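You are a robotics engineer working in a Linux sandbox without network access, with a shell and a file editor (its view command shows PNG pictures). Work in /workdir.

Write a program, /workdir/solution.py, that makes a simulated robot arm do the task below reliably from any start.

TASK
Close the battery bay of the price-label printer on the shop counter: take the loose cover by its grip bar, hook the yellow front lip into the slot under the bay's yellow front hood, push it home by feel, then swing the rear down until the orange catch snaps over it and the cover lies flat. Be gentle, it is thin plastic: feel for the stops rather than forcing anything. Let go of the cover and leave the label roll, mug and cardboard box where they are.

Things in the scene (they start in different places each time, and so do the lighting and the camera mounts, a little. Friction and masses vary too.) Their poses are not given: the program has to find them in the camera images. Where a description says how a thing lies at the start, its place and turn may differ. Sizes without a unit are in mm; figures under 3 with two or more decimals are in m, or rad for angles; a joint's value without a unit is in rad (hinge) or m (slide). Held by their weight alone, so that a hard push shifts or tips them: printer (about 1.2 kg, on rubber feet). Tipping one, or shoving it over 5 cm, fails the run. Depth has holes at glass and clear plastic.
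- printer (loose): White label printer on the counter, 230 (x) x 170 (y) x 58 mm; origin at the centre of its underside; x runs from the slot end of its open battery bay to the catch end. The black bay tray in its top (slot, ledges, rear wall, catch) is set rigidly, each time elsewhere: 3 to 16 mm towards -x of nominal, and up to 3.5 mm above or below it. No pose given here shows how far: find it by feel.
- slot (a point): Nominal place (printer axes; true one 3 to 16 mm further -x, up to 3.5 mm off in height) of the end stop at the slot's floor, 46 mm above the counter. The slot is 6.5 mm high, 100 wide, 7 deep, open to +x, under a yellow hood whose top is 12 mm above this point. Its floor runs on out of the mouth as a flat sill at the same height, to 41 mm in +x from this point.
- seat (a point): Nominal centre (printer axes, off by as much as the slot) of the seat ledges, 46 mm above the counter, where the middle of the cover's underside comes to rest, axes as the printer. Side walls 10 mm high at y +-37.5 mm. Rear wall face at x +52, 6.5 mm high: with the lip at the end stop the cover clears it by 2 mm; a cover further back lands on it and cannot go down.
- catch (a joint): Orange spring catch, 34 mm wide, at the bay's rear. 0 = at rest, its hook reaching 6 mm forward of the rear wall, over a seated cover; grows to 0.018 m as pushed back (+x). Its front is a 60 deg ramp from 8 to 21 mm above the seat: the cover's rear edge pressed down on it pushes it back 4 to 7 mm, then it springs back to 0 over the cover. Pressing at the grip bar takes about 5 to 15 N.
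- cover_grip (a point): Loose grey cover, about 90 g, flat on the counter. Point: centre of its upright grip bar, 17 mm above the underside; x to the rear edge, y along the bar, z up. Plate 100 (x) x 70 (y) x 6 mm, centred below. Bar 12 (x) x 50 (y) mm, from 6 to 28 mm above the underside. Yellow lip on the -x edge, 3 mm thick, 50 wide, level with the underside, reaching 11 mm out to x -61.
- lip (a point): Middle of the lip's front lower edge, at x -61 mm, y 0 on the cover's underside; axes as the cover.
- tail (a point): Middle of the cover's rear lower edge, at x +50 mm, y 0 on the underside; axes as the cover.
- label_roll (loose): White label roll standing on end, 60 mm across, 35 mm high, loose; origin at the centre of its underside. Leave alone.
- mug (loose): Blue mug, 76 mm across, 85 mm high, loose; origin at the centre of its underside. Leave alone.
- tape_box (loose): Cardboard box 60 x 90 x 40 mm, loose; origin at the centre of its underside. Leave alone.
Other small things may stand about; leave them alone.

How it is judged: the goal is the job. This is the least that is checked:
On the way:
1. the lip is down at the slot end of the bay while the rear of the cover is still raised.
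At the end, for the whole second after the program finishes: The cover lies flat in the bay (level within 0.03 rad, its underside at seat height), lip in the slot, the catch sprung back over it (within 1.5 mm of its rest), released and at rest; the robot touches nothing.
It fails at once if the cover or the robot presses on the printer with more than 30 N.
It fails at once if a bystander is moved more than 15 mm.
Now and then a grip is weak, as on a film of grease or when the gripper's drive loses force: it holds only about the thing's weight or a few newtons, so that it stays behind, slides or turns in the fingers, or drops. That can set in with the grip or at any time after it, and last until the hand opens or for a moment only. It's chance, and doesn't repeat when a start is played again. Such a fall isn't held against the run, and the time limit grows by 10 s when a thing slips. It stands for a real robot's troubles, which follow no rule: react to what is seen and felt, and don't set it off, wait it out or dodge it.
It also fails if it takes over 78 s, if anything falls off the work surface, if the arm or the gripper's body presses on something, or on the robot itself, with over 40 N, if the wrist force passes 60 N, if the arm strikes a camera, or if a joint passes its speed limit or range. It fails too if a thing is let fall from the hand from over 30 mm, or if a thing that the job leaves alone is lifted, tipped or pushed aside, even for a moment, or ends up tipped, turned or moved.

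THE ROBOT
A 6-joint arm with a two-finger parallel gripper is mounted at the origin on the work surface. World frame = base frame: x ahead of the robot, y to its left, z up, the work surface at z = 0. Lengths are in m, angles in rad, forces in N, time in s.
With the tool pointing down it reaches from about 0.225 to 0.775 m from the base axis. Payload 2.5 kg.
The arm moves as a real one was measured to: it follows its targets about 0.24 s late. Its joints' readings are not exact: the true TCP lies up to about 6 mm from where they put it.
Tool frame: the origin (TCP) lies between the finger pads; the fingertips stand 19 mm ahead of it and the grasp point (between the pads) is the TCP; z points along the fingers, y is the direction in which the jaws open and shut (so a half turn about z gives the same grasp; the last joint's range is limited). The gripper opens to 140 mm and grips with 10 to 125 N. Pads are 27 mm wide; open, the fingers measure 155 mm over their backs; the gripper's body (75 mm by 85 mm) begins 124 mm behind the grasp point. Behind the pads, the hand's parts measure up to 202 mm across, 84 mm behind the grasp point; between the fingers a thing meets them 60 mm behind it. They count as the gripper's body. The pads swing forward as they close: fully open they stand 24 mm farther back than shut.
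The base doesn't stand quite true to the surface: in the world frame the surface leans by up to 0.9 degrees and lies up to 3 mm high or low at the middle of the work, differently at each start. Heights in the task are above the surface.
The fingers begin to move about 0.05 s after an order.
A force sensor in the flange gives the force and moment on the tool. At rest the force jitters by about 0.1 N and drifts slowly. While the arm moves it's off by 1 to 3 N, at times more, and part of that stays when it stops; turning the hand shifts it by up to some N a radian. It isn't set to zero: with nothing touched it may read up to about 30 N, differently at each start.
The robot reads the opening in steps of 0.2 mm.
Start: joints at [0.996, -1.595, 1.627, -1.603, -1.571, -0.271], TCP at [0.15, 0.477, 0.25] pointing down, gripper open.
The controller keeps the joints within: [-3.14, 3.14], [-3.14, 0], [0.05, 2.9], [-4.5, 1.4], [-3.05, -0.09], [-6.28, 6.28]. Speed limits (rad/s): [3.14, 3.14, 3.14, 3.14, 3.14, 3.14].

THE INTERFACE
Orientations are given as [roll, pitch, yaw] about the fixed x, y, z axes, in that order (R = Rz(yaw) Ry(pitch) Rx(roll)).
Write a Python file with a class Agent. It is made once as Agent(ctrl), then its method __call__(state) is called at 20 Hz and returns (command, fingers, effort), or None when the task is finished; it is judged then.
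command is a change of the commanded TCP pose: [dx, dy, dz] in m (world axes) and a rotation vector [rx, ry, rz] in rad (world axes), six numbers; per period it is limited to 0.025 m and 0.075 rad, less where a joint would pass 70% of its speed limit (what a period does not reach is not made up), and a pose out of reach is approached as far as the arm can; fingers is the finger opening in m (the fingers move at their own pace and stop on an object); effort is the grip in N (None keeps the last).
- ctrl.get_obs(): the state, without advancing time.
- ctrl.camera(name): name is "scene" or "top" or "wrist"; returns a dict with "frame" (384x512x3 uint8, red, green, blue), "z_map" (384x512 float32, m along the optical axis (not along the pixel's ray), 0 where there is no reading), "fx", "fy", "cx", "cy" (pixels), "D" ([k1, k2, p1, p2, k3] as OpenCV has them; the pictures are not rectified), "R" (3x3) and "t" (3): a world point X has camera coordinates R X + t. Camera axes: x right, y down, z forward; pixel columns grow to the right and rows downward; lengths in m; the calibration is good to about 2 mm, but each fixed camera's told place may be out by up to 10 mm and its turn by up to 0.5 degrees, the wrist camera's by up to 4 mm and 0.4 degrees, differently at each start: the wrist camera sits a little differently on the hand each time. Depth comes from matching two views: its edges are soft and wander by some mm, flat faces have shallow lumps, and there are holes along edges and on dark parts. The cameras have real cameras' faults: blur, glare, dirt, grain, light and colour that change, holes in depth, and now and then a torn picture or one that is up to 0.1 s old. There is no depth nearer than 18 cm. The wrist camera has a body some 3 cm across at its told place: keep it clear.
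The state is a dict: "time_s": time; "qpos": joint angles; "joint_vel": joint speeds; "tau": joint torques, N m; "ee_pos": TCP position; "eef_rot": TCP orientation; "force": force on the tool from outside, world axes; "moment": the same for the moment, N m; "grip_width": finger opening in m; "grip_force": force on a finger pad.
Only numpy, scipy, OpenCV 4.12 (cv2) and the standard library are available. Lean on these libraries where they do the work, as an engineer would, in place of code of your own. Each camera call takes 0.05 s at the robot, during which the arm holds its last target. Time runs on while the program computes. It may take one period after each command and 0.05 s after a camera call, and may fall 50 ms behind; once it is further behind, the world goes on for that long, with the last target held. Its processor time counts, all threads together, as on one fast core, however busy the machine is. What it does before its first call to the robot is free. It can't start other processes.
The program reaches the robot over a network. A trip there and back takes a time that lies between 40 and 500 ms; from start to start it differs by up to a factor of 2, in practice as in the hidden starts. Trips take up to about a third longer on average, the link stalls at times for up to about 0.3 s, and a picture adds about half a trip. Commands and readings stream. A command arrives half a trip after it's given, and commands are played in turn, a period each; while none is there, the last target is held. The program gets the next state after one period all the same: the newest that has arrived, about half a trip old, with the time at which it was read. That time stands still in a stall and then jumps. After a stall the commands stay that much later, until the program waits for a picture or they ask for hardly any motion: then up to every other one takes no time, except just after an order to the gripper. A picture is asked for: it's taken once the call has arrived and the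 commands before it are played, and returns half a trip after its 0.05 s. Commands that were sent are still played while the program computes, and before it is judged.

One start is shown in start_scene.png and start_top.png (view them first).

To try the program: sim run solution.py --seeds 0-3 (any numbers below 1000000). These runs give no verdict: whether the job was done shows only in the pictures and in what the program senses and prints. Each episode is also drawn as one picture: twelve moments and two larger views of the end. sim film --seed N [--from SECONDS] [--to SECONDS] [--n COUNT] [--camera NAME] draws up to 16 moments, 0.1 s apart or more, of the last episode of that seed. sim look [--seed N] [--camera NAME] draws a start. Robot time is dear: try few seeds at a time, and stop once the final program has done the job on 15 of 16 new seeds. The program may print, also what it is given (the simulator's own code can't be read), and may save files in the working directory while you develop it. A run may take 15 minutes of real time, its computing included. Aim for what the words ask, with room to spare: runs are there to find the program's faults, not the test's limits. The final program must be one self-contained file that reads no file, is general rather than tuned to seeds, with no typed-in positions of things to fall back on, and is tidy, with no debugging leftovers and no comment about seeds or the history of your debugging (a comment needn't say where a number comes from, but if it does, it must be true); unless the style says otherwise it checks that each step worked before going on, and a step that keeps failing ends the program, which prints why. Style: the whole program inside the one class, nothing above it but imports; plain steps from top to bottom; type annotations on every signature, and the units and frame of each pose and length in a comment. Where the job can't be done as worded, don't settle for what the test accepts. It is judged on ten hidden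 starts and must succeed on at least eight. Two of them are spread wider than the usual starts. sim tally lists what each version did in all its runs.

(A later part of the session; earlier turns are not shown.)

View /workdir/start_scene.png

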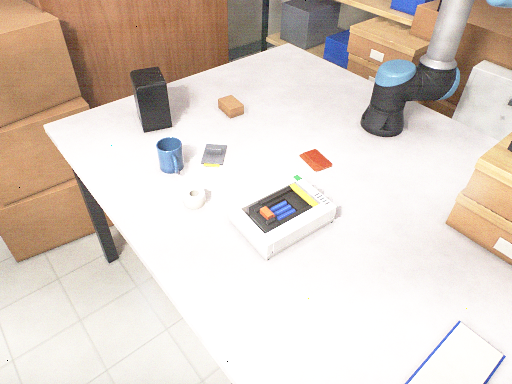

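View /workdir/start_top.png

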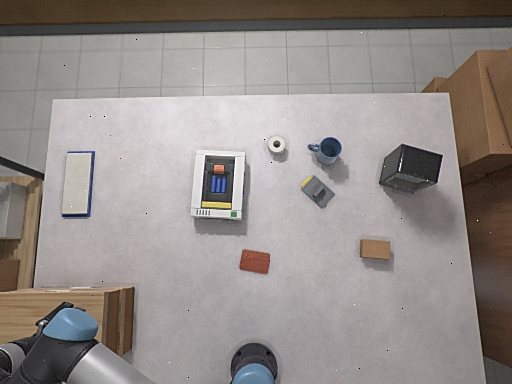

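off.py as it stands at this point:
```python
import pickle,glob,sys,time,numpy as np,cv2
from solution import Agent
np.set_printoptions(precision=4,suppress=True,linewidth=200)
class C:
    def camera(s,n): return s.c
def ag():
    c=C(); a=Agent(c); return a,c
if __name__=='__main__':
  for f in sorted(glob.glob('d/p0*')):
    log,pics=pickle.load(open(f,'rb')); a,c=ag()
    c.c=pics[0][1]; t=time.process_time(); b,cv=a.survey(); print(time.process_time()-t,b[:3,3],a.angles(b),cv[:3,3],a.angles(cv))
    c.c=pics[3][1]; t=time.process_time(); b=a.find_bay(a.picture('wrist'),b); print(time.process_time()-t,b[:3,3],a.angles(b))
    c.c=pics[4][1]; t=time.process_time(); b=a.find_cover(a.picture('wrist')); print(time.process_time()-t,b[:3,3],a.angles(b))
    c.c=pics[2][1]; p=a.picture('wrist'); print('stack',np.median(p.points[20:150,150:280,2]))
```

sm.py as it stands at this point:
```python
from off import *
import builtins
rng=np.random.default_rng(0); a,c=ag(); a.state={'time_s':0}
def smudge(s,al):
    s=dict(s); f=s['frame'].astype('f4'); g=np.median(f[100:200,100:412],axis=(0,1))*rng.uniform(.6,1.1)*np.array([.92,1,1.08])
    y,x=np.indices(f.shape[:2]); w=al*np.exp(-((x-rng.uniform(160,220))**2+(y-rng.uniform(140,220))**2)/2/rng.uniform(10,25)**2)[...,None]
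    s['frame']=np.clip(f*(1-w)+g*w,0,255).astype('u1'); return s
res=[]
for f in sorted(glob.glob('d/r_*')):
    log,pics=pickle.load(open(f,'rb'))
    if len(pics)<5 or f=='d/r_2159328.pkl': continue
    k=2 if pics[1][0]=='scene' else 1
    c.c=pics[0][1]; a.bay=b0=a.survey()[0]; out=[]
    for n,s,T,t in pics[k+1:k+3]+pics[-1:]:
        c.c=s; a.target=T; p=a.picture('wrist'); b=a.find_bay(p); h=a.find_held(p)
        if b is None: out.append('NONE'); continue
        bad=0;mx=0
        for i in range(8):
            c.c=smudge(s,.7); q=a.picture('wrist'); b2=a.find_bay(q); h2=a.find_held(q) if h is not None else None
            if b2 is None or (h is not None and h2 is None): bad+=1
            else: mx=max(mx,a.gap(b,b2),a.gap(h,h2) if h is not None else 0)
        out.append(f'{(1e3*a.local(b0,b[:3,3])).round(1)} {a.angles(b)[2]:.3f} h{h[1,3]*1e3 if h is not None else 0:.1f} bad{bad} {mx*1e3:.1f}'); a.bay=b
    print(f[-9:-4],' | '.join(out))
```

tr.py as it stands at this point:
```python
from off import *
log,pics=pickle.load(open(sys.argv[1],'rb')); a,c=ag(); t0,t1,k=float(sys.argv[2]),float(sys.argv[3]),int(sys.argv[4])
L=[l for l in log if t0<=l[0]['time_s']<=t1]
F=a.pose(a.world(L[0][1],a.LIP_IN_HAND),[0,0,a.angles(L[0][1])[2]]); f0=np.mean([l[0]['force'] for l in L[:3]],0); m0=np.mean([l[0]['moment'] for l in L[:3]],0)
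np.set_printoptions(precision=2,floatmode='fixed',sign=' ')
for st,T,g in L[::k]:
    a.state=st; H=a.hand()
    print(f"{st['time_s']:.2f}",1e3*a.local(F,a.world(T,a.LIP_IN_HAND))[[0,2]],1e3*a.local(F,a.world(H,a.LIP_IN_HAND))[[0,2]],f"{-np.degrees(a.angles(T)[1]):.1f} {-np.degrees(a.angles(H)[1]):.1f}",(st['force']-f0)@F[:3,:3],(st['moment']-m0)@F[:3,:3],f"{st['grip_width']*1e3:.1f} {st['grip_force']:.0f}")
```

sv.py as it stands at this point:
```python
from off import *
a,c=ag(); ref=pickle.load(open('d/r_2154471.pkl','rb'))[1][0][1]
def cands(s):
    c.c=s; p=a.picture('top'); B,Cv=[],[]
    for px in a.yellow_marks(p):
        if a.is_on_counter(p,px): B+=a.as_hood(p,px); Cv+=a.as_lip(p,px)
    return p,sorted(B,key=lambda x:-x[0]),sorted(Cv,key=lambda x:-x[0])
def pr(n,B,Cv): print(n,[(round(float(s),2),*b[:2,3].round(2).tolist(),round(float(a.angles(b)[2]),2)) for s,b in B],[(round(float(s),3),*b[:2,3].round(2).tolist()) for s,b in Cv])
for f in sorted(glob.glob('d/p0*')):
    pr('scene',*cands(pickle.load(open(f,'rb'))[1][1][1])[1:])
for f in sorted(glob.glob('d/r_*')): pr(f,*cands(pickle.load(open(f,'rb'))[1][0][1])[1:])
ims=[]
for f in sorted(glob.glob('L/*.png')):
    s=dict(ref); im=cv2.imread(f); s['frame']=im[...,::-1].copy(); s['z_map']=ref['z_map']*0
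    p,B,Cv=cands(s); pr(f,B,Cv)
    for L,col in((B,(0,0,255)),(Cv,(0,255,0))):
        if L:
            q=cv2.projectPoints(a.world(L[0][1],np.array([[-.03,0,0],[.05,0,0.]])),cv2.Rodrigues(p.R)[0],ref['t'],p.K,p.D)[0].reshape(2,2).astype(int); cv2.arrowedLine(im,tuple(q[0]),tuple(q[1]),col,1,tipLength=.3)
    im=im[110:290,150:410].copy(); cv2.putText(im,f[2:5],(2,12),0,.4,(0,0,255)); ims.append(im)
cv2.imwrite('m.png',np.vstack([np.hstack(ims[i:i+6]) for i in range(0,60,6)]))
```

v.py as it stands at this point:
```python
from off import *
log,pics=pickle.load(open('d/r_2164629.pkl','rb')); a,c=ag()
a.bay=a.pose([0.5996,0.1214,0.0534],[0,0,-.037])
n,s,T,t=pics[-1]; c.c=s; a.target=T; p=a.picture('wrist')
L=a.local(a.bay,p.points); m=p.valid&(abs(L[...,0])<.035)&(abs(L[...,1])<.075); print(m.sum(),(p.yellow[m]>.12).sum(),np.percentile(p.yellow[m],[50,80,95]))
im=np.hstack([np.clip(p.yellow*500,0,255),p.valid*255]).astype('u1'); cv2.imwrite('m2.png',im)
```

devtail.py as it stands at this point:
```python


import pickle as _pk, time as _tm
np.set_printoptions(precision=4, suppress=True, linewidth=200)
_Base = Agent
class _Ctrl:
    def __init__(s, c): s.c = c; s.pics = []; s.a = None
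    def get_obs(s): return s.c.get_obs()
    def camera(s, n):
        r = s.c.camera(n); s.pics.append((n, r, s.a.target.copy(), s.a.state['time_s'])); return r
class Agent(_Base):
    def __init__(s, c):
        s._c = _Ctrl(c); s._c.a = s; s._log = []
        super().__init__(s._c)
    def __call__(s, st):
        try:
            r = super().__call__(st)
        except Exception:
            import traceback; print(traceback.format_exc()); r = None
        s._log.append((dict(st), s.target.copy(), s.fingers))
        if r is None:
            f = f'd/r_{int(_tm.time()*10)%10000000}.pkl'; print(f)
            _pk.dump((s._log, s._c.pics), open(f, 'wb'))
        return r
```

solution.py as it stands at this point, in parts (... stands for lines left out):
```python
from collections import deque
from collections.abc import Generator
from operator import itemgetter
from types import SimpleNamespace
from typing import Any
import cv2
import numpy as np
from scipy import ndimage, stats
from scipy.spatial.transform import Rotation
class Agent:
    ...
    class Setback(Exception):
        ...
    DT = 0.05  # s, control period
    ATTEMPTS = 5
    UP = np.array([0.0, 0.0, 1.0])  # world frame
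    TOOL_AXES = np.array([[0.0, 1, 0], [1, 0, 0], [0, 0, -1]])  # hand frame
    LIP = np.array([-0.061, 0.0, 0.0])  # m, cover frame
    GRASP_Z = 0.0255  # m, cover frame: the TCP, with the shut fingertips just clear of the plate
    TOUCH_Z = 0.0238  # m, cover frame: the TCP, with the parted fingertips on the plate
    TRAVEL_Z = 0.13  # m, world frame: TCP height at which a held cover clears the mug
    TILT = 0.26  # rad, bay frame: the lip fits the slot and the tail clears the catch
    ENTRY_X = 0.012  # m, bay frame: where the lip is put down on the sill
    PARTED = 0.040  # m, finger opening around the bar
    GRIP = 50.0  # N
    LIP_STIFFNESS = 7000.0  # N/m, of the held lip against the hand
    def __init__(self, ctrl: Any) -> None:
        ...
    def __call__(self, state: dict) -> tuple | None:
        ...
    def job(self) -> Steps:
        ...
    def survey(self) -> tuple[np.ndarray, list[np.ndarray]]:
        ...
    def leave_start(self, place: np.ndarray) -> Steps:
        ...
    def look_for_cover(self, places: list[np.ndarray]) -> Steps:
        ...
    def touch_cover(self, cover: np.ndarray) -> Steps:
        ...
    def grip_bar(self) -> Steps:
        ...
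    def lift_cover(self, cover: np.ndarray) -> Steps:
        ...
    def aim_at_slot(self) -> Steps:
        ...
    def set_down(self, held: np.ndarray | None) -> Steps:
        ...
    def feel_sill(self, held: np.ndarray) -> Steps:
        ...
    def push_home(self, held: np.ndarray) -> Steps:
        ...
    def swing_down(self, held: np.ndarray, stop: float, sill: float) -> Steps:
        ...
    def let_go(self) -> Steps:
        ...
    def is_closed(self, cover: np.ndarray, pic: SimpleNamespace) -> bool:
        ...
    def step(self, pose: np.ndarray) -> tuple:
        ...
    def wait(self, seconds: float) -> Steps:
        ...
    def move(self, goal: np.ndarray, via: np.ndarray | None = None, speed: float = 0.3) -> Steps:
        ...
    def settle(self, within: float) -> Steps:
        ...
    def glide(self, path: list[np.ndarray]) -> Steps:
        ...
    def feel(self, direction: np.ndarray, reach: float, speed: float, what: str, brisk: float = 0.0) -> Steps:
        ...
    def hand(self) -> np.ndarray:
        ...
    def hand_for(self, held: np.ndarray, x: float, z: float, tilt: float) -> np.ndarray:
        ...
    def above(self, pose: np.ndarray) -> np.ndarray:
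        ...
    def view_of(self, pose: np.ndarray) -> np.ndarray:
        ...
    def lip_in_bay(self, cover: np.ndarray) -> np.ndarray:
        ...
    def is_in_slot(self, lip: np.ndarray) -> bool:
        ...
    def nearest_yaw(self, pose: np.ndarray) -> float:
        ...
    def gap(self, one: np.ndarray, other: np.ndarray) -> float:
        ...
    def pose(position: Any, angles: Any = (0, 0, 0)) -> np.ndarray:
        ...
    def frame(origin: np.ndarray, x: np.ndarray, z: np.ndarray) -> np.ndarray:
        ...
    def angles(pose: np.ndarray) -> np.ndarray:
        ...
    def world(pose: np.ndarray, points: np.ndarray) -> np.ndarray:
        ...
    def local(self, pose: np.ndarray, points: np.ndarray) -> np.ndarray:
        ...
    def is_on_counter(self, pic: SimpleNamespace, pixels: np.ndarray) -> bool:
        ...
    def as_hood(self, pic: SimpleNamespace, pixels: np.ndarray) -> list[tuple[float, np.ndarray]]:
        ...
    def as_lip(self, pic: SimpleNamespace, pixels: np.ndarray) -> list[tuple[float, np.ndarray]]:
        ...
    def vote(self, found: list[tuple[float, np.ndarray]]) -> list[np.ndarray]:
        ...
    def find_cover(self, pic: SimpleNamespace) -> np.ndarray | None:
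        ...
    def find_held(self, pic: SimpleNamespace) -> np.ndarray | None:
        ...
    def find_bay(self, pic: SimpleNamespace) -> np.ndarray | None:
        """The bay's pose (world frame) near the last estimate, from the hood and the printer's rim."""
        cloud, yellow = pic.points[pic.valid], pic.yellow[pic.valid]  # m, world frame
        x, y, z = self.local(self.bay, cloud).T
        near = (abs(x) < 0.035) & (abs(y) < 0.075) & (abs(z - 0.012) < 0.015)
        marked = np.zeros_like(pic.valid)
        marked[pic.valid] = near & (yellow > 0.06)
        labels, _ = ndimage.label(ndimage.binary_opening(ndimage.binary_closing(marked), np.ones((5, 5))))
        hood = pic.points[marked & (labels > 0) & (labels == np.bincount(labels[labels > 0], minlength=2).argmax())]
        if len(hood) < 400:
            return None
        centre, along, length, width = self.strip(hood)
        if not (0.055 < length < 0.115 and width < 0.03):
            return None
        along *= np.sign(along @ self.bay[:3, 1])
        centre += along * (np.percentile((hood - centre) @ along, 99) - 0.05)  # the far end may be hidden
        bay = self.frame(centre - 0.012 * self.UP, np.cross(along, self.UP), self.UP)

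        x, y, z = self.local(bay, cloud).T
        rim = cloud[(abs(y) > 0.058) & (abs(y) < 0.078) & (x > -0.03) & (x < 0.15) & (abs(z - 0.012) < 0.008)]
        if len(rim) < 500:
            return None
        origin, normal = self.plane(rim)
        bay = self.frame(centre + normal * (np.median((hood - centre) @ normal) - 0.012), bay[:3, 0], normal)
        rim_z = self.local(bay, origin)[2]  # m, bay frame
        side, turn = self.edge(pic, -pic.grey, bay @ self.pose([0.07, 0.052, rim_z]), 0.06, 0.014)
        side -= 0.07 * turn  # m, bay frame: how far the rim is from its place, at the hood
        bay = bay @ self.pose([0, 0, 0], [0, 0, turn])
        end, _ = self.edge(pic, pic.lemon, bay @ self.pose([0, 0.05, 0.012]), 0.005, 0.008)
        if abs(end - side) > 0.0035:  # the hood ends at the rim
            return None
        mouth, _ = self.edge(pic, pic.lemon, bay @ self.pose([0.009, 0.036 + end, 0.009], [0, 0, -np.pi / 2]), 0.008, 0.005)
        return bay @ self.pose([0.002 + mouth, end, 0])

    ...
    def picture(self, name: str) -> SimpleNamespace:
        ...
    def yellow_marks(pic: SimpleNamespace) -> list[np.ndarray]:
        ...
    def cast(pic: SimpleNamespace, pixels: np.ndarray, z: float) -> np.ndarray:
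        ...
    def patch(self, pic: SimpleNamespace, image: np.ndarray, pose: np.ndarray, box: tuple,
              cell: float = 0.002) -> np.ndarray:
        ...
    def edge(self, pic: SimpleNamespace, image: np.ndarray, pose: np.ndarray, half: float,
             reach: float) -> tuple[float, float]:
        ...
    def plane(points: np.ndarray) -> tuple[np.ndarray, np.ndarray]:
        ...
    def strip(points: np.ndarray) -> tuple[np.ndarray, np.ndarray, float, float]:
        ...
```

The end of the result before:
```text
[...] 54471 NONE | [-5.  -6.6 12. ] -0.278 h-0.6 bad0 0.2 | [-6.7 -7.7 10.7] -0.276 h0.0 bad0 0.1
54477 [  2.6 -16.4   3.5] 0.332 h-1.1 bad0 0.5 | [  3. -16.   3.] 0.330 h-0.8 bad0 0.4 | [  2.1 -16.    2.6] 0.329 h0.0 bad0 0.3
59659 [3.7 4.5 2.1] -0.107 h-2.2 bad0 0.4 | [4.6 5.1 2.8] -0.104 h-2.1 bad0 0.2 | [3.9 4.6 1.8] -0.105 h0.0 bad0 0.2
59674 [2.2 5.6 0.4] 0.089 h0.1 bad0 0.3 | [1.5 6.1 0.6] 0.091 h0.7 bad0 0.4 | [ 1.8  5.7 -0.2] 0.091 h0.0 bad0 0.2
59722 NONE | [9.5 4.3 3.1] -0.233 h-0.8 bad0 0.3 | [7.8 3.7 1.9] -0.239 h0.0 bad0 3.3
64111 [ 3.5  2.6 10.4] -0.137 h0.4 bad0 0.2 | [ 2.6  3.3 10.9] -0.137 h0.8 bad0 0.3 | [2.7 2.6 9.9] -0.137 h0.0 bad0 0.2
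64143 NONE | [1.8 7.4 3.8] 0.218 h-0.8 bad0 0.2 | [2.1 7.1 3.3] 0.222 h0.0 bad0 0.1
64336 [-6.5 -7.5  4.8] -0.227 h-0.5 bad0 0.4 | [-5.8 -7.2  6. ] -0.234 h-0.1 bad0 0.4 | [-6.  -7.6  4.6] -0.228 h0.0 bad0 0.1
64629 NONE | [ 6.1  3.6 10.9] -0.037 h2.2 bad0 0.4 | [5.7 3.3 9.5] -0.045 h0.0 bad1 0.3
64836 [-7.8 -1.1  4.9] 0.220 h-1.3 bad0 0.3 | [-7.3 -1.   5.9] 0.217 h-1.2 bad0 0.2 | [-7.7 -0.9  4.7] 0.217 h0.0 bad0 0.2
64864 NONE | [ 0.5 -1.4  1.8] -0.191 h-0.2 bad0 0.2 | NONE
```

```bash
cd /workdir; sed -e 's/        if len(hood) < 400:/        print("  n",len(hood))\n&/' -e 's/        if not (0.055 < length < 0.115/        print("  lw",length,width); cv2.imwrite("m2.png",np.hstack([marked*255,np.clip(pic.yellow*600,0,255)]))\n&/' -e 's/        if abs(end - side)/        print("  es",end,side,turn)\n&/' solution.py > s2.py; cat > v.py <<'E'
from off import *
import s2
c=C(); a=s2.Agent(c)
for f in ['d/r_2154471.pkl','d/r_2159722.pkl','d/r_2164143.pkl','d/r_2164629.pkl','d/r_2164864.pkl']:
    log,pics=pickle.load(open(f,'rb')); k=2 if pics[1][0]=='scene' else 1
    c.c=pics[0][1]; a.bay=a.survey()[0]; print(f)
    for n,s,T,t in pics[k+1:k+3]+pics[-1:]:
        c.c=s; a.target=T; a.find_bay(a.picture('wrist'))
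E
python3 v.py
```

```text
d/r_2154471.pkl
  n 1504
  lw 0.09955837639183227 0.03750037518067635
  n 1559
  lw 0.08447853616970101 0.020080502110678574
  es 0.0007636363636363641 0.0002848936458474459 0.0109714130876575
  n 1517
  lw 0.09805959127232373 0.025073607317793782
  es -0.0001818181818181815 -2.7286275572414344e-05 -0.0078038206205121325
d/r_2159722.pkl
  n 1512
  lw 0.09936619448909918 0.03375290086835946
  n 1299
  lw 0.07885391603581554 0.020315932683437992
  es 0.0 -0.0008636499119360514 0.01103915458609944
  n 1364
  lw 0.09908526622590433 0.02241551240161707
  es 3.636363636363646e-05 -0.0012856669912366119 -0.0054333008763388325
d/r_2164143.pkl
  n 1547
  lw 0.09614023013477362 0.03870101775285359
  n 1341
  lw 0.08008430501384083 0.019772185162944683
  es 0.00040000000000000116 -0.0004094567131824949 0.011776182089147805
  n 1359
  lw 0.09954361562669892 0.02201925797274711
  es 0.0003818181818181828 -0.0006103644492616176 -0.002897981303346428
d/r_2164629.pkl
  n 1273
  lw 0.10020372122176287 0.030914006059231173
  n 1421
  lw 0.08485002542325813 0.019989357816992334
  es 0.0005090909090909097 -0.0007721643782165895 0.01856711291437839
  n 1292
  lw 0.1011475567526873 0.021405333906160787
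  es 0.0003454545454545464 -0.0003745532958505226 -0.015092286658487594
d/r_2164864.pkl
  n 1613
  lw 0.1020390857605739 0.03245436672822312
  n 1383
  lw 0.0833062686666544 0.02023170027471141
  es 0.00040000000000000116 -0.0002543964232488817 0.005263514428939166
  n 1774
  lw 0.10127398034638208 0.03347646580834619
[ WARN:0@1.013] global loadsave.cpp:1063 imwrite_ Unsupported depth image for selected encoder is fallbacked to CV_8U.
```

```bash
cd /workdir; python3 - <<'E'
s=open('solution.py').read()
def R(a,b):
    global s
    assert a in s,a
    s=s.replace(a,b)
R("""        marked = np.zeros_like(pic.valid)
        marked[pic.valid] = near & (yellow > 0.06)
""","""        if np.count_nonzero(near) < 400:
            return None
        marked = np.zeros_like(pic.valid)
        marked[pic.valid] = near & (yellow > max(0.05, 0.3 * np.percentile(yellow[near], 95)))
""")
R("""        centre, along, length, width = self.strip(hood)
""","""        hood = hood[abs(hood[:, 2] - np.percentile(hood[:, 2], 70)) < 0.003]  # its top face
        centre, along, length, width = self.strip(hood)
""")
open('solution.py','w').write(s)
E
python3 sm.py
python3 - <<'E'
s=open('/workdir/devtail.py').read()
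s=s.replace("""        s._log.append""","""        if r is not None and FAULT: r = s._inject(r)
        s._log.append""")
s+='''    _n = 0
    def _inject(s, r):
        g = s.steps.gi_yieldfrom
        name = g.gi_code.co_name if g else ''
        if name == FAULT[0] or s._n > 0: s._n += 1
        if s._n == FAULT[1]: print('INJECT', FAULT, s.state['time_s'], s.state['ee_pos'])
        if FAULT[1] <= s._n < FAULT[1] + FAULT[2]:
            return (r[0], FAULT[3], 10.0)
        return r
'''
open('/workdir/devtail.py','w').write(s)
E
cat > go.sh <<'E'
(cat solution.py; echo "FAULT=${2:-None}"; cat devtail.py) > dev.py; sim run dev.py --seeds $1 | grep -v -e 'drawn' -e printed: ; ls -t pics | head -1
E
sh go.sh 11 "('aim_at_slot',8,6,0.02)"; sh go.sh 12 "('swing_down',5,6,0.02)"; sh go.sh 13 "('aim_at_slot',20,6,0.02)"
```

```text
54471 [-5.6 -7.3 11.7] -0.276 h-0.8 bad0 0.1 | [-5.  -6.6 12.2] -0.278 h-0.6 bad0 0.2 | [-6.6 -7.7 11. ] -0.276 h0.0 bad1 0.3
54477 [  2.7 -16.4   3.7] 0.332 h-1.1 bad2 0.4 | [  3.  -15.9   3.2] 0.330 h-0.8 bad0 0.2 | [  2.2 -16.    2.9] 0.329 h0.0 bad0 0.3
59659 [3.8 4.6 2.2] -0.107 h-2.2 bad0 0.3 | [4.6 5.1 3. ] -0.104 h-2.1 bad0 0.4 | [4.  4.7 1.9] -0.105 h0.0 bad0 0.2
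59674 [2.3 5.6 0.6] 0.088 h0.1 bad0 0.5 | [1.5 6.1 0.8] 0.091 h0.7 bad0 0.3 | [1.9 5.7 0.1] 0.091 h0.0 bad0 0.4
59722 [8.2 4.  2.6] -0.237 h-1.9 bad1 0.3 | [9.5 4.5 3.3] -0.233 h-0.8 bad0 0.3 | [7.8 3.6 2.2] -0.240 h0.0 bad0 3.3
64111 [ 3.7  2.7 10.6] -0.136 h0.4 bad0 0.3 | [ 2.6  3.4 11. ] -0.136 h0.8 bad0 0.3 | [ 2.8  2.7 10.3] -0.136 h0.0 bad0 0.2
64143 [2.  7.1 3.7] 0.219 h-1.4 bad0 0.6 | [1.8 7.4 3.9] 0.218 h-0.8 bad0 0.2 | [2.2 7.  3.5] 0.222 h0.0 bad0 0.1
64336 [-6.3 -7.5  5.1] -0.226 h-0.5 bad0 0.3 | [-5.8 -7.1  6.2] -0.235 h-0.1 bad1 0.3 | [-5.9 -7.5  5. ] -0.228 h0.0 bad0 0.3
64629 [ 6.2  3.2 10.6] -0.034 h0.8 bad0 0.5 | [ 6.1  3.6 11.1] -0.038 h2.2 bad2 1.0 | [5.8 3.3 9.7] -0.046 h0.0 bad4 0.1
64836 [-7.7 -1.1  5.1] 0.220 h-1.3 bad0 0.3 | [-7.3 -1.   6.1] 0.216 h-1.2 bad0 0.4 | [-7.6 -0.9  4.9] 0.217 h0.0 bad0 0.2
64864 [-0.5 -1.8  2.2] -0.190 h-0.7 bad0 0.2 | [ 0.5 -1.4  2.1] -0.192 h-0.2 bad2 0.2 | [-0.4 -1.3  1.8] -0.188 h0.0 bad2 0.2
seed 11: ran (40.67 s)
  peaks (forces smoothed over 0.04 s; joint_speed as a share of its limit): {'wrist_N': 11.39, 'joint_speed': 0.33}
    DBG touch 0.0013692390238384117 7.65
    INJECT ('aim_at_slot', 8, 6, 0.02) 9.65 [ 0.5225 -0.1733  0.1231]
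    At 10.2 s: the cover has left the fingers.
    DBG closed [ 0.1311 -0.2451 -0.0491] [ 0.0014 -0.0004 -1.603 ] 0.0023520000000000017 12.1
    DBG touch -0.0005273437350989639 16.9
    DBG aim [-0.061  -0.0023 -0.0263] [-0.0029 -0.0027  0.    ] [0.4596 0.1102 0.0463] [-0.0093 -0.0214 -0.2705] -0.0013068408229788275 0.04183320716785432 20.9
    DBG aim [-0.061  -0.0019 -0.0261] [-0.0031 -0.0007  0.    ] [0.4608 0.1104 0.0475] [-0.01   -0.0214 -0.2698] 0.0005930007821340899 0.0015549990337515062 22.4667
    DBG sill -5.907471569588981e-05 3.7493401897522936 25.6
    DBG stop -0.0006291431822937343 31.5833
    DBG seat -0.0007042369325134462 36.9917
    DBG closed [0.0619 0.0003 0.0002] [-0.0015 -0.0014  0.007 ] 0.00040800000000000114 38.9917
    The cover lies flat in the bay with the catch over it.
    d/r_2167065.pkl
1 run
film_17_11.png
seed 12: ran (33.23 s)
  peaks (forces smoothed over 0.04 s; joint_speed as a share of its limit): {'wrist_N': 27.75, 'joint_speed': 0.61}
    DBG touch -0.0038500252508791334 10.6667
    DBG aim [-0.061   0.0022 -0.0259] [-0.0005  0.0019 -0.    ] [0.5447 0.1383 0.047 ] [-0.0125 -0.0164 -0.1732] 0.0007543497519303943 0.04293793222605189 14.925
    DBG aim [-0.061   0.0028 -0.0258] [-0.0026  0.0032 -0.    ] [0.5453 0.1388 0.0476] [-0.0123 -0.0171 -0.1727] 7.24030618168281e-05 0.0007221484566104929 16.625
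    DBG sill -0.00023364249438965437 4.013778792472812 20.0833
    DBG stop -0.0002950747340085824 25.9417
    INJECT ('swing_down', 5, 6, 0.02) 26.7417 [0.5953 0.1276 0.0893]
    At 29.2 s: the cover met hard resistance.
    DBG closed [ 0.0612 -0.0006  0.0002] [-0.0004 -0.0007 -0.0113] 0.0006240000000000002 31.3917
    The cover lies flat in the bay with the catch over it.
    d/r_2167686.pkl
1 run
film_18_12.png
seed 13: ran (45.94 s)
  peaks (forces smoothed over 0.04 s; joint_speed as a share of its limit): {'wrist_N': 11.02, 'joint_speed': 0.36}
    DBG touch -0.0028487037663431497 9.5083
    INJECT ('aim_at_slot', 20, 6, 0.02) 12.15 [ 0.5458 -0.0939  0.1299]
    At 12.8 s: the cover has left the fingers.
    DBG closed [ 0.1231 -0.1905 -0.0491] [-0.0037  0.0002 -0.8671] 0.002755527318932655 18.2667
    DBG touch 0.00014146138993323745 22.5667
    DBG aim [-0.061   0.0001 -0.0262] [ 0.0035 -0.0021 -0.    ] [0.4509 0.2078 0.0531] [ 0.0016 -0.0033 -0.1131] -0.0021134086774197147 0.04135249230511959 26.3583
    DBG aim [-0.061   0.0007 -0.026 ] [ 0.0026 -0.0004 -0.    ] [0.4513 0.2081 0.0539] [ 0.0022 -0.0033 -0.1205] 8.494201730918638e-05 0.001137418182051577 28.075
    DBG sill 0.0001230640429941488 3.623515567364745 31.1417
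    DBG stop -6.288939380927339e-05 36.7333
    DBG seat -0.0007289161612701945 42.275
    DBG closed [0.0618 0.0001 0.0002] [ 0.0021 -0.0018 -0.032 ] 0.00041600000000000117 44.2417
    The cover lies flat in the bay with the catch over it.
    d/r_2168702.pkl
1 run
film_19_13.png
```

```bash
cd /workdir; python3 tr.py d/r_2167686.pkl 26.5 30.2 2; cat > sw.py <<'E'
from off import *
a,c=ag()
for f in sorted(glob.glob('d/r_*'))[4:]:
    log,pics=pickle.load(open(f,'rb'))
    pit=np.array([a.angles(l[1])[1] for l in log]); F=np.array([np.r_[l[0]['force'],l[0]['moment']] for l in log]); t=np.array([l[0]['time_s'] for l in log])
    if (pit<-.23).sum()==0: continue
    i=np.flatnonzero(pit<-.23)[-1]-4; j=i+np.argmax(np.abs(np.diff(pit[i+15:]))<1e-6)+25
    R=log[j][1][:3,:3]; d=(F[i:j]-np.median(F[i-6:i],0)); fo=d[:,:3]@R; m=d[:,3:]@R
    print(f[-9:-4],'rtt',round(t[1]-t[0],2),'max|F|',np.linalg.norm(fo,axis=1).max().round(1),fo.min(0).round(1),fo.max(0).round(1),'Mx',m[:,0].min().round(2),m[:,0].max().round(2),'My',m[:,1].min().round(2),m[:,1].max().round(2), 'gf',min(l[0]['grip_force'] for l in log[i:j]).__round__(0))
E
python3 sw.py; python3 tr.py d/r_2164336.pkl 11 16 3
```

```text
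59659 rtt 0.39 max|F| 4.1 [-2.8 -0.5 -0. ] [0.4 1.5 3.8] Mx -0.03 0.07 My -0.21 0.47 gf 50.0
59674 rtt 0.42 max|F| 4.0 [-3.  -1.9 -0.9] [0.4 0.3 2.9] Mx -0.09 0.01 My -0.43 0.22 gf 50.0
59722 rtt 0.39 max|F| 4.4 [-3.7 -0.8 -0.2] [0.2 1.9 3. ] Mx -0.02 0.1 My -0.13 0.49 gf 49.0
64111 rtt 1.12 max|F| 3.3 [-2.9 -0.6 -1.8] [0.3 1.7 2.3] Mx -0.01 0.13 My -0.13 0.44 gf 50.0
64143 rtt 0.89 max|F| 4.4 [-3.7 -1.  -0.6] [-0.   0.9  3.1] Mx -0.14 -0.01 My -0.21 0.41 gf 49.0
64336 rtt 1.65 max|F| 4.6 [-4.1 -1.  -1.7] [0.  1.3 1.9] Mx -0.01 0.13 My -0.02 0.51 gf 49.0
64629 rtt 0.95 max|F| 5.5 [-5.3 -1.  -0.4] [-0.2  1.1  2.1] Mx -0.07 0.08 My 0.02 0.63 gf 50.0
64836 rtt 0.62 max|F| 3.6 [-3.5 -0.9 -2.5] [-0.4  0.8  2.1] Mx -0.08 0.0 My -0.07 0.49 gf 36.0
64864 rtt 0.71 max|F| 5.8 [-5.2 -0.9  0.2] [-0.5  1.1  3.6] Mx -0.05 0.03 My 0.02 0.58 gf 49.0
67065 rtt 0.55 max|F| 3.9 [-3.5 -0.6 -1.3] [-0.2  1.6  2.3] Mx -0.01 0.09 My -0.15 0.46 gf 49.0
67686 rtt 0.64 max|F| 30.1 [-2.5 -2.2 -7.9] [ 5.   1.5 30. ] Mx -0.49 0.37 My -1.61 1.36 gf 0.0
68702 rtt 0.56 max|F| 4.4 [-3.3 -0.6 -0.3] [-0.1  1.   3.7] Mx -0.04 0.04 My -0.07 0.52 gf 49.0
Traceback (most recent call last):
  File "/workdir/tr.py", line 4, in <module>
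    F=a.pose(a.world(L[0][1],a.LIP_IN_HAND),[0,0,a.angles(L[0][1])[2]]); f0=np.mean([l[0]['force'] for l in L[:3]],0); m0=np.mean([l[0]['moment'] for l in L[:3]],0)
                             ^^^^^^^^^^^^^
AttributeError: 'Agent' object has no attribute 'LIP_IN_HAND'
Traceback (most recent call last):
  File "/workdir/tr.py", line 4, in <module>
    F=a.pose(a.world(L[0][1],a.LIP_IN_HAND),[0,0,a.angles(L[0][1])[2]]); f0=np.mean([l[0]['force'] for l in L[:3]],0); m0=np.mean([l[0]['moment'] for l in L[:3]],0)
                             ^^^^^^^^^^^^^
AttributeError: 'Agent' object has no attribute 'LIP_IN_HAND'
```

```bash
cd /workdir; sed -i 's/a.LIP_IN_HAND/np.array([-.061,0,-.0255])/g' tr.py; python3 tr.py d/r_2167686.pkl 26.5 30.2 2;  python3 tr.py d/r_2164336.pkl 10.8 15.4 3; python3 tr.py d/r_2164836.pkl 24.5 30 4
```

```text
26.54 [ 0.00  0.00] [ 0.02  0.37] 16.1 16.1 [ 0.11  0.24 -0.20] [ 0.00 -0.02  0.00] 9.6 49
26.64 [-0.00  0.00] [ 0.04  0.37] 15.5 16.1 [-0.25 -0.10  0.15] [-0.00  0.02 -0.01] 9.6 49
26.74 [-0.01  0.00] [ 0.03  0.35] 15.0 16.1 [-0.03 -0.10 -0.01] [-0.00  0.04 -0.00] 9.6 49
26.84 [-0.01  0.00] [ 0.04  0.36] 14.4 16.1 [-0.07 -0.50  0.19] [-0.01  0.05 -0.00] 9.6 49
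26.95 [-0.01  0.00] [ 0.02  0.24] 13.9 16.0 [-0.43  0.08  0.49] [ 0.03  0.11 -0.01] 9.6 49
27.05 [-0.01  0.00] [ 0.01  0.11] 13.3 15.8 [-1.12  0.34  1.12] [ 0.02  0.39 -0.03] 15.5 0
27.13 [-0.02  0.00] [-0.03  0.06] 12.8 15.5 [-1.51  0.72  1.20] [ 0.05  0.37 -0.02] 20.0 0
27.24 [-0.02  0.00] [-0.02  0.02] 12.3 14.9 [-1.32 -0.05  1.29] [ 0.07  0.38 -0.00] 20.0 0
27.33 [-0.02  0.01] [-0.00 -0.01] 11.7 14.5 [-1.41  0.09  0.19] [ 0.07 -0.03  0.01] 17.7 1
27.44 [-0.02  0.01] [ 0.95  0.89] 11.2 14.1 [-1.18 -1.03 10.12] [-0.17 -0.35  0.03] 9.6 50
27.54 [-0.03  0.01] [ 0.92  0.91] 10.7 13.5 [ 0.04 -0.80  8.33] [-0.14 -0.63  0.03] 9.6 50
27.65 [-0.03  0.01] [ 0.93  0.85] 10.2 13.0 [-0.56 -1.08  8.30] [-0.11 -0.65  0.07] 9.6 50
27.75 [-0.03  0.01] [ 0.92  0.84] 9.7 12.4 [-0.06 -0.86  8.32] [-0.10 -0.67  0.06] 9.6 50
27.84 [-0.04  0.01] [ 0.91  0.82] 9.2 12.0 [ 0.20  0.12  8.28] [-0.12 -0.65  0.03] 9.6 50
27.93 [-0.04  0.01] [ 0.90  0.81] 8.7 11.5 [ 0.02 -0.39  8.31] [-0.10 -0.66  0.06] 9.6 50
28.05 [-0.04  0.01] [ 0.90  0.81] 8.3 10.9 [ 0.89 -1.21  8.48] [-0.06 -0.61  0.07] 9.6 50
28.14 [-0.05  0.01] [ 0.88  0.74] 7.8 10.4 [ 1.73 -0.14  6.74] [ 0.00 -1.04  0.09] 9.6 50
28.23 [-0.05  0.01] [ 0.89  0.78] 7.3 10.0 [ 0.26 -0.05  8.86] [-0.08 -0.69  0.07] 9.6 50
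28.35 [-0.05  0.01] [ 0.90  0.78] 6.9 9.4 [-0.10 -1.15 11.14] [-0.09 -0.52  0.09] 9.6 50
28.45 [-0.08 -0.01] [ 0.91  1.12] 7.5 8.9 [-6.11 -1.88 19.06] [-0.47  0.92  0.02] 9.6 50
28.54 [-0.11 -0.04] [ 1.01  1.45] 9.0 8.5 [-7.30 -1.98 22.64] [-0.48  1.17 -0.01] 9.6 49
28.63 [-0.10 -0.04] [ 1.21  1.76] 10.7 8.1 [-8.03 -1.60 25.62] [-0.45  1.32 -0.00] 9.6 49
28.75 [-0.05 -0.01] [ 1.48  2.11] 12.2 7.7 [-8.70 -1.24 28.81] [-0.39  1.39  0.02] 9.5 49
28.84 [-0.02  0.00] [ 1.54  2.14] 12.8 7.8 [-6.83 -1.33 26.39] [-0.30  1.00  0.03] 9.5 48
28.95 [-0.02  0.00] [ 1.46  1.59] 12.8 8.5 [  1.17   0.92  12.14] [ 0.28 -1.07  0.11] 9.5 49
29.03 [-0.02  0.00] [ 0.99  0.89] 12.8 9.3 [-0.53  0.09  8.66] [ 0.08 -0.36  0.04] 9.5 50
29.15 [-0.02  0.00] [ 0.45  0.13] 12.8 10.7 [ 3.54  0.11 -2.13] [ 0.27 -0.74  0.09] 9.5 51
29.24 [-0.02  0.00] [-0.30 -0.51] 12.8 11.6 [ 1.76 -0.05 -6.39] [ 0.18  0.14  0.05] 9.5 53
29.35 [-0.02  0.00] [-0.82 -0.93] 12.8 12.1 [ 1.28  0.01 -8.74] [ 0.16  0.67  0.03] 9.6 54
29.44 [-0.02  0.00] [-0.96 -1.07] 12.8 12.3 [ 0.74  0.13 -9.56] [ 0.18  0.78  0.04] 9.6 54
29.55 [-0.02  0.00] [-0.21 -0.36] 12.8 12.6 [-2.20  0.33  1.18] [ 0.04  0.21  0.02] 27.7 0
29.62 [-1.44  4.89] [-0.03 -0.06] 12.1 12.7 [-1.68  0.27  1.00] [ 0.04  0.25  0.01] 39.7 0
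29.73 [-4.82 16.56] [-0.02 -0.00] 10.3 12.8 [-2.41  0.20  0.86] [ 0.05  0.26  0.02] 40.1 0
29.84 [-8.77 30.32] [-0.02 -0.00] 7.8 12.8 [-1.88  0.00  0.94] [ 0.05  0.26  0.02] 40.1 0
29.94 [-12.18  42.45] [-0.14  0.14] 5.0 12.7 [-1.88 -0.01  0.44] [ 0.05  0.27  0.02] 40.1 0
30.03 [-14.49  50.94] [-0.83  1.92] 2.5 12.4 [-1.45  0.48 -0.31] [ 0.05  0.30  0.03] 40.1 0
30.12 [-15.68  55.54] [-2.33  7.01] 0.7 11.6 [-2.52  0.15  0.94] [ 0.07  0.30  0.04] 40.1 0
10.83 [ 0.00  0.00] [ 0.00 -0.88] 0.1 0.1 [ 0.00  0.07  0.31] [ 0.00 -0.00  0.00] 34.1 0
10.98 [ 0.00  0.00] [-0.00 -0.28] 0.1 0.1 [-0.43  0.30 -0.00] [ 0.00 -0.00  0.00] 24.8 0
11.13 [ 0.00  0.00] [-0.00 -0.08] 0.1 0.1 [-0.44  0.58  0.02] [-0.00 -0.01 -0.00] 15.7 0
11.28 [-0.00  4.51] [-0.01  0.20] 0.1 0.1 [-0.50 -0.15  3.59] [-0.06  0.04  0.01] 9.6 50
11.43 [-0.01 24.34] [-0.01  0.19] 0.1 0.1 [-0.69 -0.17  2.79] [-0.01  0.03  0.01] 9.6 50
11.58 [-0.02 52.48] [-0.01  0.21] 0.0 0.1 [-0.76  0.98  1.05] [ 0.09  0.06 -0.01] 9.6 50
11.72 [-0.03 80.61] [ 0.01  2.35] 0.0 0.1 [-1.08 -0.13 -0.83] [-0.00 -0.02 -0.00] 9.6 49
11.88 [ -0.04 100.44] [  0.01  15.11] 0.0 0.1 [-0.38  0.32 -2.01] [ 0.00 -0.00 -0.01] 9.6 49
12.03 [ -0.40 104.95] [-0.02 35.67] -0.0 0.1 [-0.85 -0.06 -2.14] [ 0.00 -0.00  0.00] 9.6 49
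12.19 [ -5.52 104.95] [-0.06 64.54] -0.0 0.0 [-0.47  0.45 -0.34] [ 0.00 -0.01 -0.00] 9.6 49
12.34 [-15.99 104.95] [-0.07 86.85] -0.0 0.0 [-0.93  0.26 -0.04] [-0.00 -0.01 -0.00] 9.6 49
12.47 [-30.82 104.95] [-0.39 98.00] -0.0 0.0 [-0.04 -0.13 -0.80] [ 0.03 -0.04 -0.01] 9.6 49
12.63 [-48.89 104.95] [ -3.42 102.84] -0.0 0.0 [ 1.05  0.74 -0.20] [ 0.04 -0.06 -0.01] 9.6 49
12.78 [-69.17 104.95] [-10.97 104.24] -0.0 0.0 [-1.07  0.05 -0.97] [ 0.05 -0.06 -0.01] 9.6 49
12.93 [-90.66 104.95] [-23.13 104.70] -0.0 0.0 [ 0.13  0.55 -0.66] [ 0.04 -0.06 -0.01] 9.6 49
13.09 [-112.56  104.95] [-40.17 104.91] -0.0 -0.0 [-0.30  0.61 -0.64] [ 0.02 -0.05 -0.02] 9.6 49
13.23 [-134.27  104.95] [-58.11 105.00] -0.0 -0.0 [-0.47  0.89 -0.92] [-0.01 -0.04 -0.02] 9.6 49
13.38 [-155.36  104.95] [-78.87 105.05] -0.0 -0.0 [ 0.38  1.73 -1.52] [-0.03 -0.03 -0.03] 11.5 10
13.52 [-175.59  104.95] [-98.11 105.05] -0.0 -0.0 [-0.64  1.56 -0.57] [-0.05 -0.05 -0.03] 8.9 56
13.68 [-194.83  104.95] [-122.35  105.04] -0.0 -0.0 [-1.16  2.29 -0.99] [-0.08 -0.05 -0.03] 8.9 56
13.84 [-212.96  104.95] [-144.90  104.99] -0.0 -0.0 [-0.64  3.58 -0.64] [-0.11 -0.06 -0.03] 8.9 56
13.98 [-229.80  104.95] [-164.32  104.94] -0.0 -0.0 [-2.42  2.07 -0.93] [-0.13 -0.07 -0.04] 8.9 56
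14.14 [-245.07  104.95] [-184.98  104.92] -0.0 -0.0 [-2.98  3.66  0.31] [-0.14 -0.08 -0.04] 8.9 56
14.28 [-258.34  104.95] [-202.42  104.91] -0.0 -0.0 [-2.69  1.78 -0.67] [-0.14 -0.10 -0.04] 8.9 56
14.43 [-269.05  104.95] [-219.69  104.87] -0.0 -0.0 [-1.82  2.72 -1.17] [-0.16 -0.09 -0.05] 8.9 56
14.57 [-276.56  104.95] [-234.75  104.93] -0.0 -0.0 [-3.34  1.33 -0.64] [-0.18 -0.11 -0.03] 8.9 56
14.73 [-280.21  104.95] [-249.75  104.94] -0.0 -0.0 [-4.05  1.77  0.02] [-0.18 -0.12 -0.02] 8.9 56
14.88 [-280.47  104.95] [-261.72  104.94] -0.0 -0.0 [-4.21  1.97 -1.48] [-0.19 -0.13 -0.02] 8.9 56
15.03 [-280.47  104.95] [-270.50  104.92] -0.0 -0.0 [-3.07  2.13 -0.99] [-0.19 -0.11 -0.04] 8.9 56
15.17 [-280.47  104.95] [-276.27  104.89] -0.0 -0.0 [-3.91  1.47 -1.16] [-0.19 -0.11 -0.04] 8.9 56
15.33 [-280.47  104.95] [-279.23  104.86] -0.0 -0.0 [-4.62  1.55 -0.59] [-0.15 -0.17 -0.02] 8.9 56
24.50 [ 0.00  0.00] [ 0.01 -0.01] 14.8 14.8 [-0.11  0.20 -0.11] [-0.00  0.07 -0.00] 10.3 36
24.69 [ 0.00  0.00] [-0.13  0.08] 14.8 14.8 [ 0.58  0.07  0.60] [ 0.01 -0.22  0.00] 10.3 36
24.90 [ 0.00  0.00] [-0.11  0.10] 14.8 14.8 [-0.05  0.41  0.88] [ 0.04 -0.07  0.00] 10.3 36
25.10 [ 0.00  0.00] [-0.03 -0.01] 14.8 14.8 [-1.38  0.24  0.01] [ 0.04  0.22 -0.00] 10.3 36
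25.30 [-0.01 -0.40] [ 0.00 -0.03] 14.0 14.8 [-1.51  0.78  0.52] [ 0.03  0.28 -0.01] 10.3 36
25.49 [-0.02 -0.40] [ 0.01 -0.08] 12.9 14.8 [-1.50  0.43  0.50] [ 0.03  0.29 -0.01] 10.3 36
25.70 [-0.03 -0.40] [ 0.04 -0.28] 11.8 14.3 [-1.32 -0.35  1.74] [-0.01  0.30  0.01] 10.3 36
25.88 [-0.04 -0.40] [ 0.07 -0.35] 10.7 13.5 [-2.04 -0.27  0.45] [ 0.03  0.30 -0.00] 10.3 36
26.10 [-0.05 -0.40] [ 0.05 -0.37] 9.7 12.4 [-1.68  0.66  1.25] [ 0.01  0.30 -0.02] 10.3 36
26.31 [-0.06 -0.40] [ 0.03 -0.39] 8.7 11.3 [-1.67  0.34  1.56] [-0.00  0.29 -0.02] 10.3 36
26.50 [-0.07 -0.40] [ 0.02 -0.39] 7.7 10.3 [-1.24  0.83  0.96] [-0.00  0.25 -0.02] 10.3 36
26.70 [-0.08 -0.40] [-0.01 -0.40] 6.8 9.3 [-2.32 -0.17  0.85] [-0.00  0.23 -0.02] 10.3 36
26.89 [-0.09 -0.40] [-0.02 -0.41] 5.8 8.3 [-1.85  0.66  0.83] [-0.00  0.22 -0.02] 10.3 36
27.08 [-0.10 -0.40] [-0.05 -0.42] 5.0 7.4 [-2.01  0.05  1.88] [-0.02  0.21 -0.01] 10.3 36
27.30 [-0.11 -0.40] [-0.07 -0.37] 4.1 6.4 [-3.72  0.39  2.43] [-0.00  0.42 -0.02] 10.3 36
27.50 [-0.12 -0.40] [-0.09 -0.36] 3.3 5.5 [-2.72  1.08  1.97] [ 0.00  0.47 -0.01] 10.3 36
27.69 [-0.13 -0.40] [-0.12 -0.35] 2.5 4.6 [-2.57  0.50  2.29] [ 0.01  0.51 -0.01] 10.3 36
27.89 [-0.14 -0.40] [-0.24 -0.43] 1.8 3.8 [-3.28  0.28  0.44] [-0.02  0.44 -0.01] 10.3 36
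28.10 [-0.15 -0.40] [-0.25 -0.45] 1.1 2.9 [-4.31 -0.10  0.49] [-0.01  0.47 -0.03] 10.3 36
28.30 [-0.16 -0.40] [-0.27 -0.45] 0.5 2.2 [-3.71  0.75  1.26] [-0.01  0.47 -0.02] 10.3 36
28.50 [-0.17 -0.40] [-0.29 -0.46] 0.1 1.5 [-3.21  0.82  1.19] [-0.02  0.48 -0.01] 10.3 36
28.70 [-0.17 -0.40] [-0.31 -0.53] -0.1 0.8 [-2.75  0.16 -1.01] [-0.02  0.15 -0.00] 10.3 36
28.90 [-0.17 -0.40] [-0.27 -0.48] -0.1 0.3 [-2.81  0.33 -0.64] [-0.01  0.07 -0.01] 10.3 36
29.10 [-0.18 -0.60] [-0.25 -0.48] -0.1 0.0 [-2.21  0.07 -0.53] [-0.00  0.09  0.01] 10.3 36
29.29 [-0.18 -0.80] [-0.21 -0.43] -0.1 -0.1 [-2.71  0.21 -0.11] [-0.02  0.11 -0.00] 10.3 36
29.48 [-0.18 -1.00] [-0.19 -0.45] -0.1 -0.1 [-3.14  0.32  1.69] [ 0.01  0.35 -0.00] 10.3 36
29.71 [-0.18 -0.46] [-0.14 -0.51] -0.1 -0.1 [-3.58 -0.01  4.41] [ 0.05  0.63 -0.00] 10.3 36
29.90 [-0.18 -0.46] [-0.14 -0.64] -0.1 -0.1 [-2.19  0.21 -0.04] [-0.03  0.00 -0.00] 14.3 0
```

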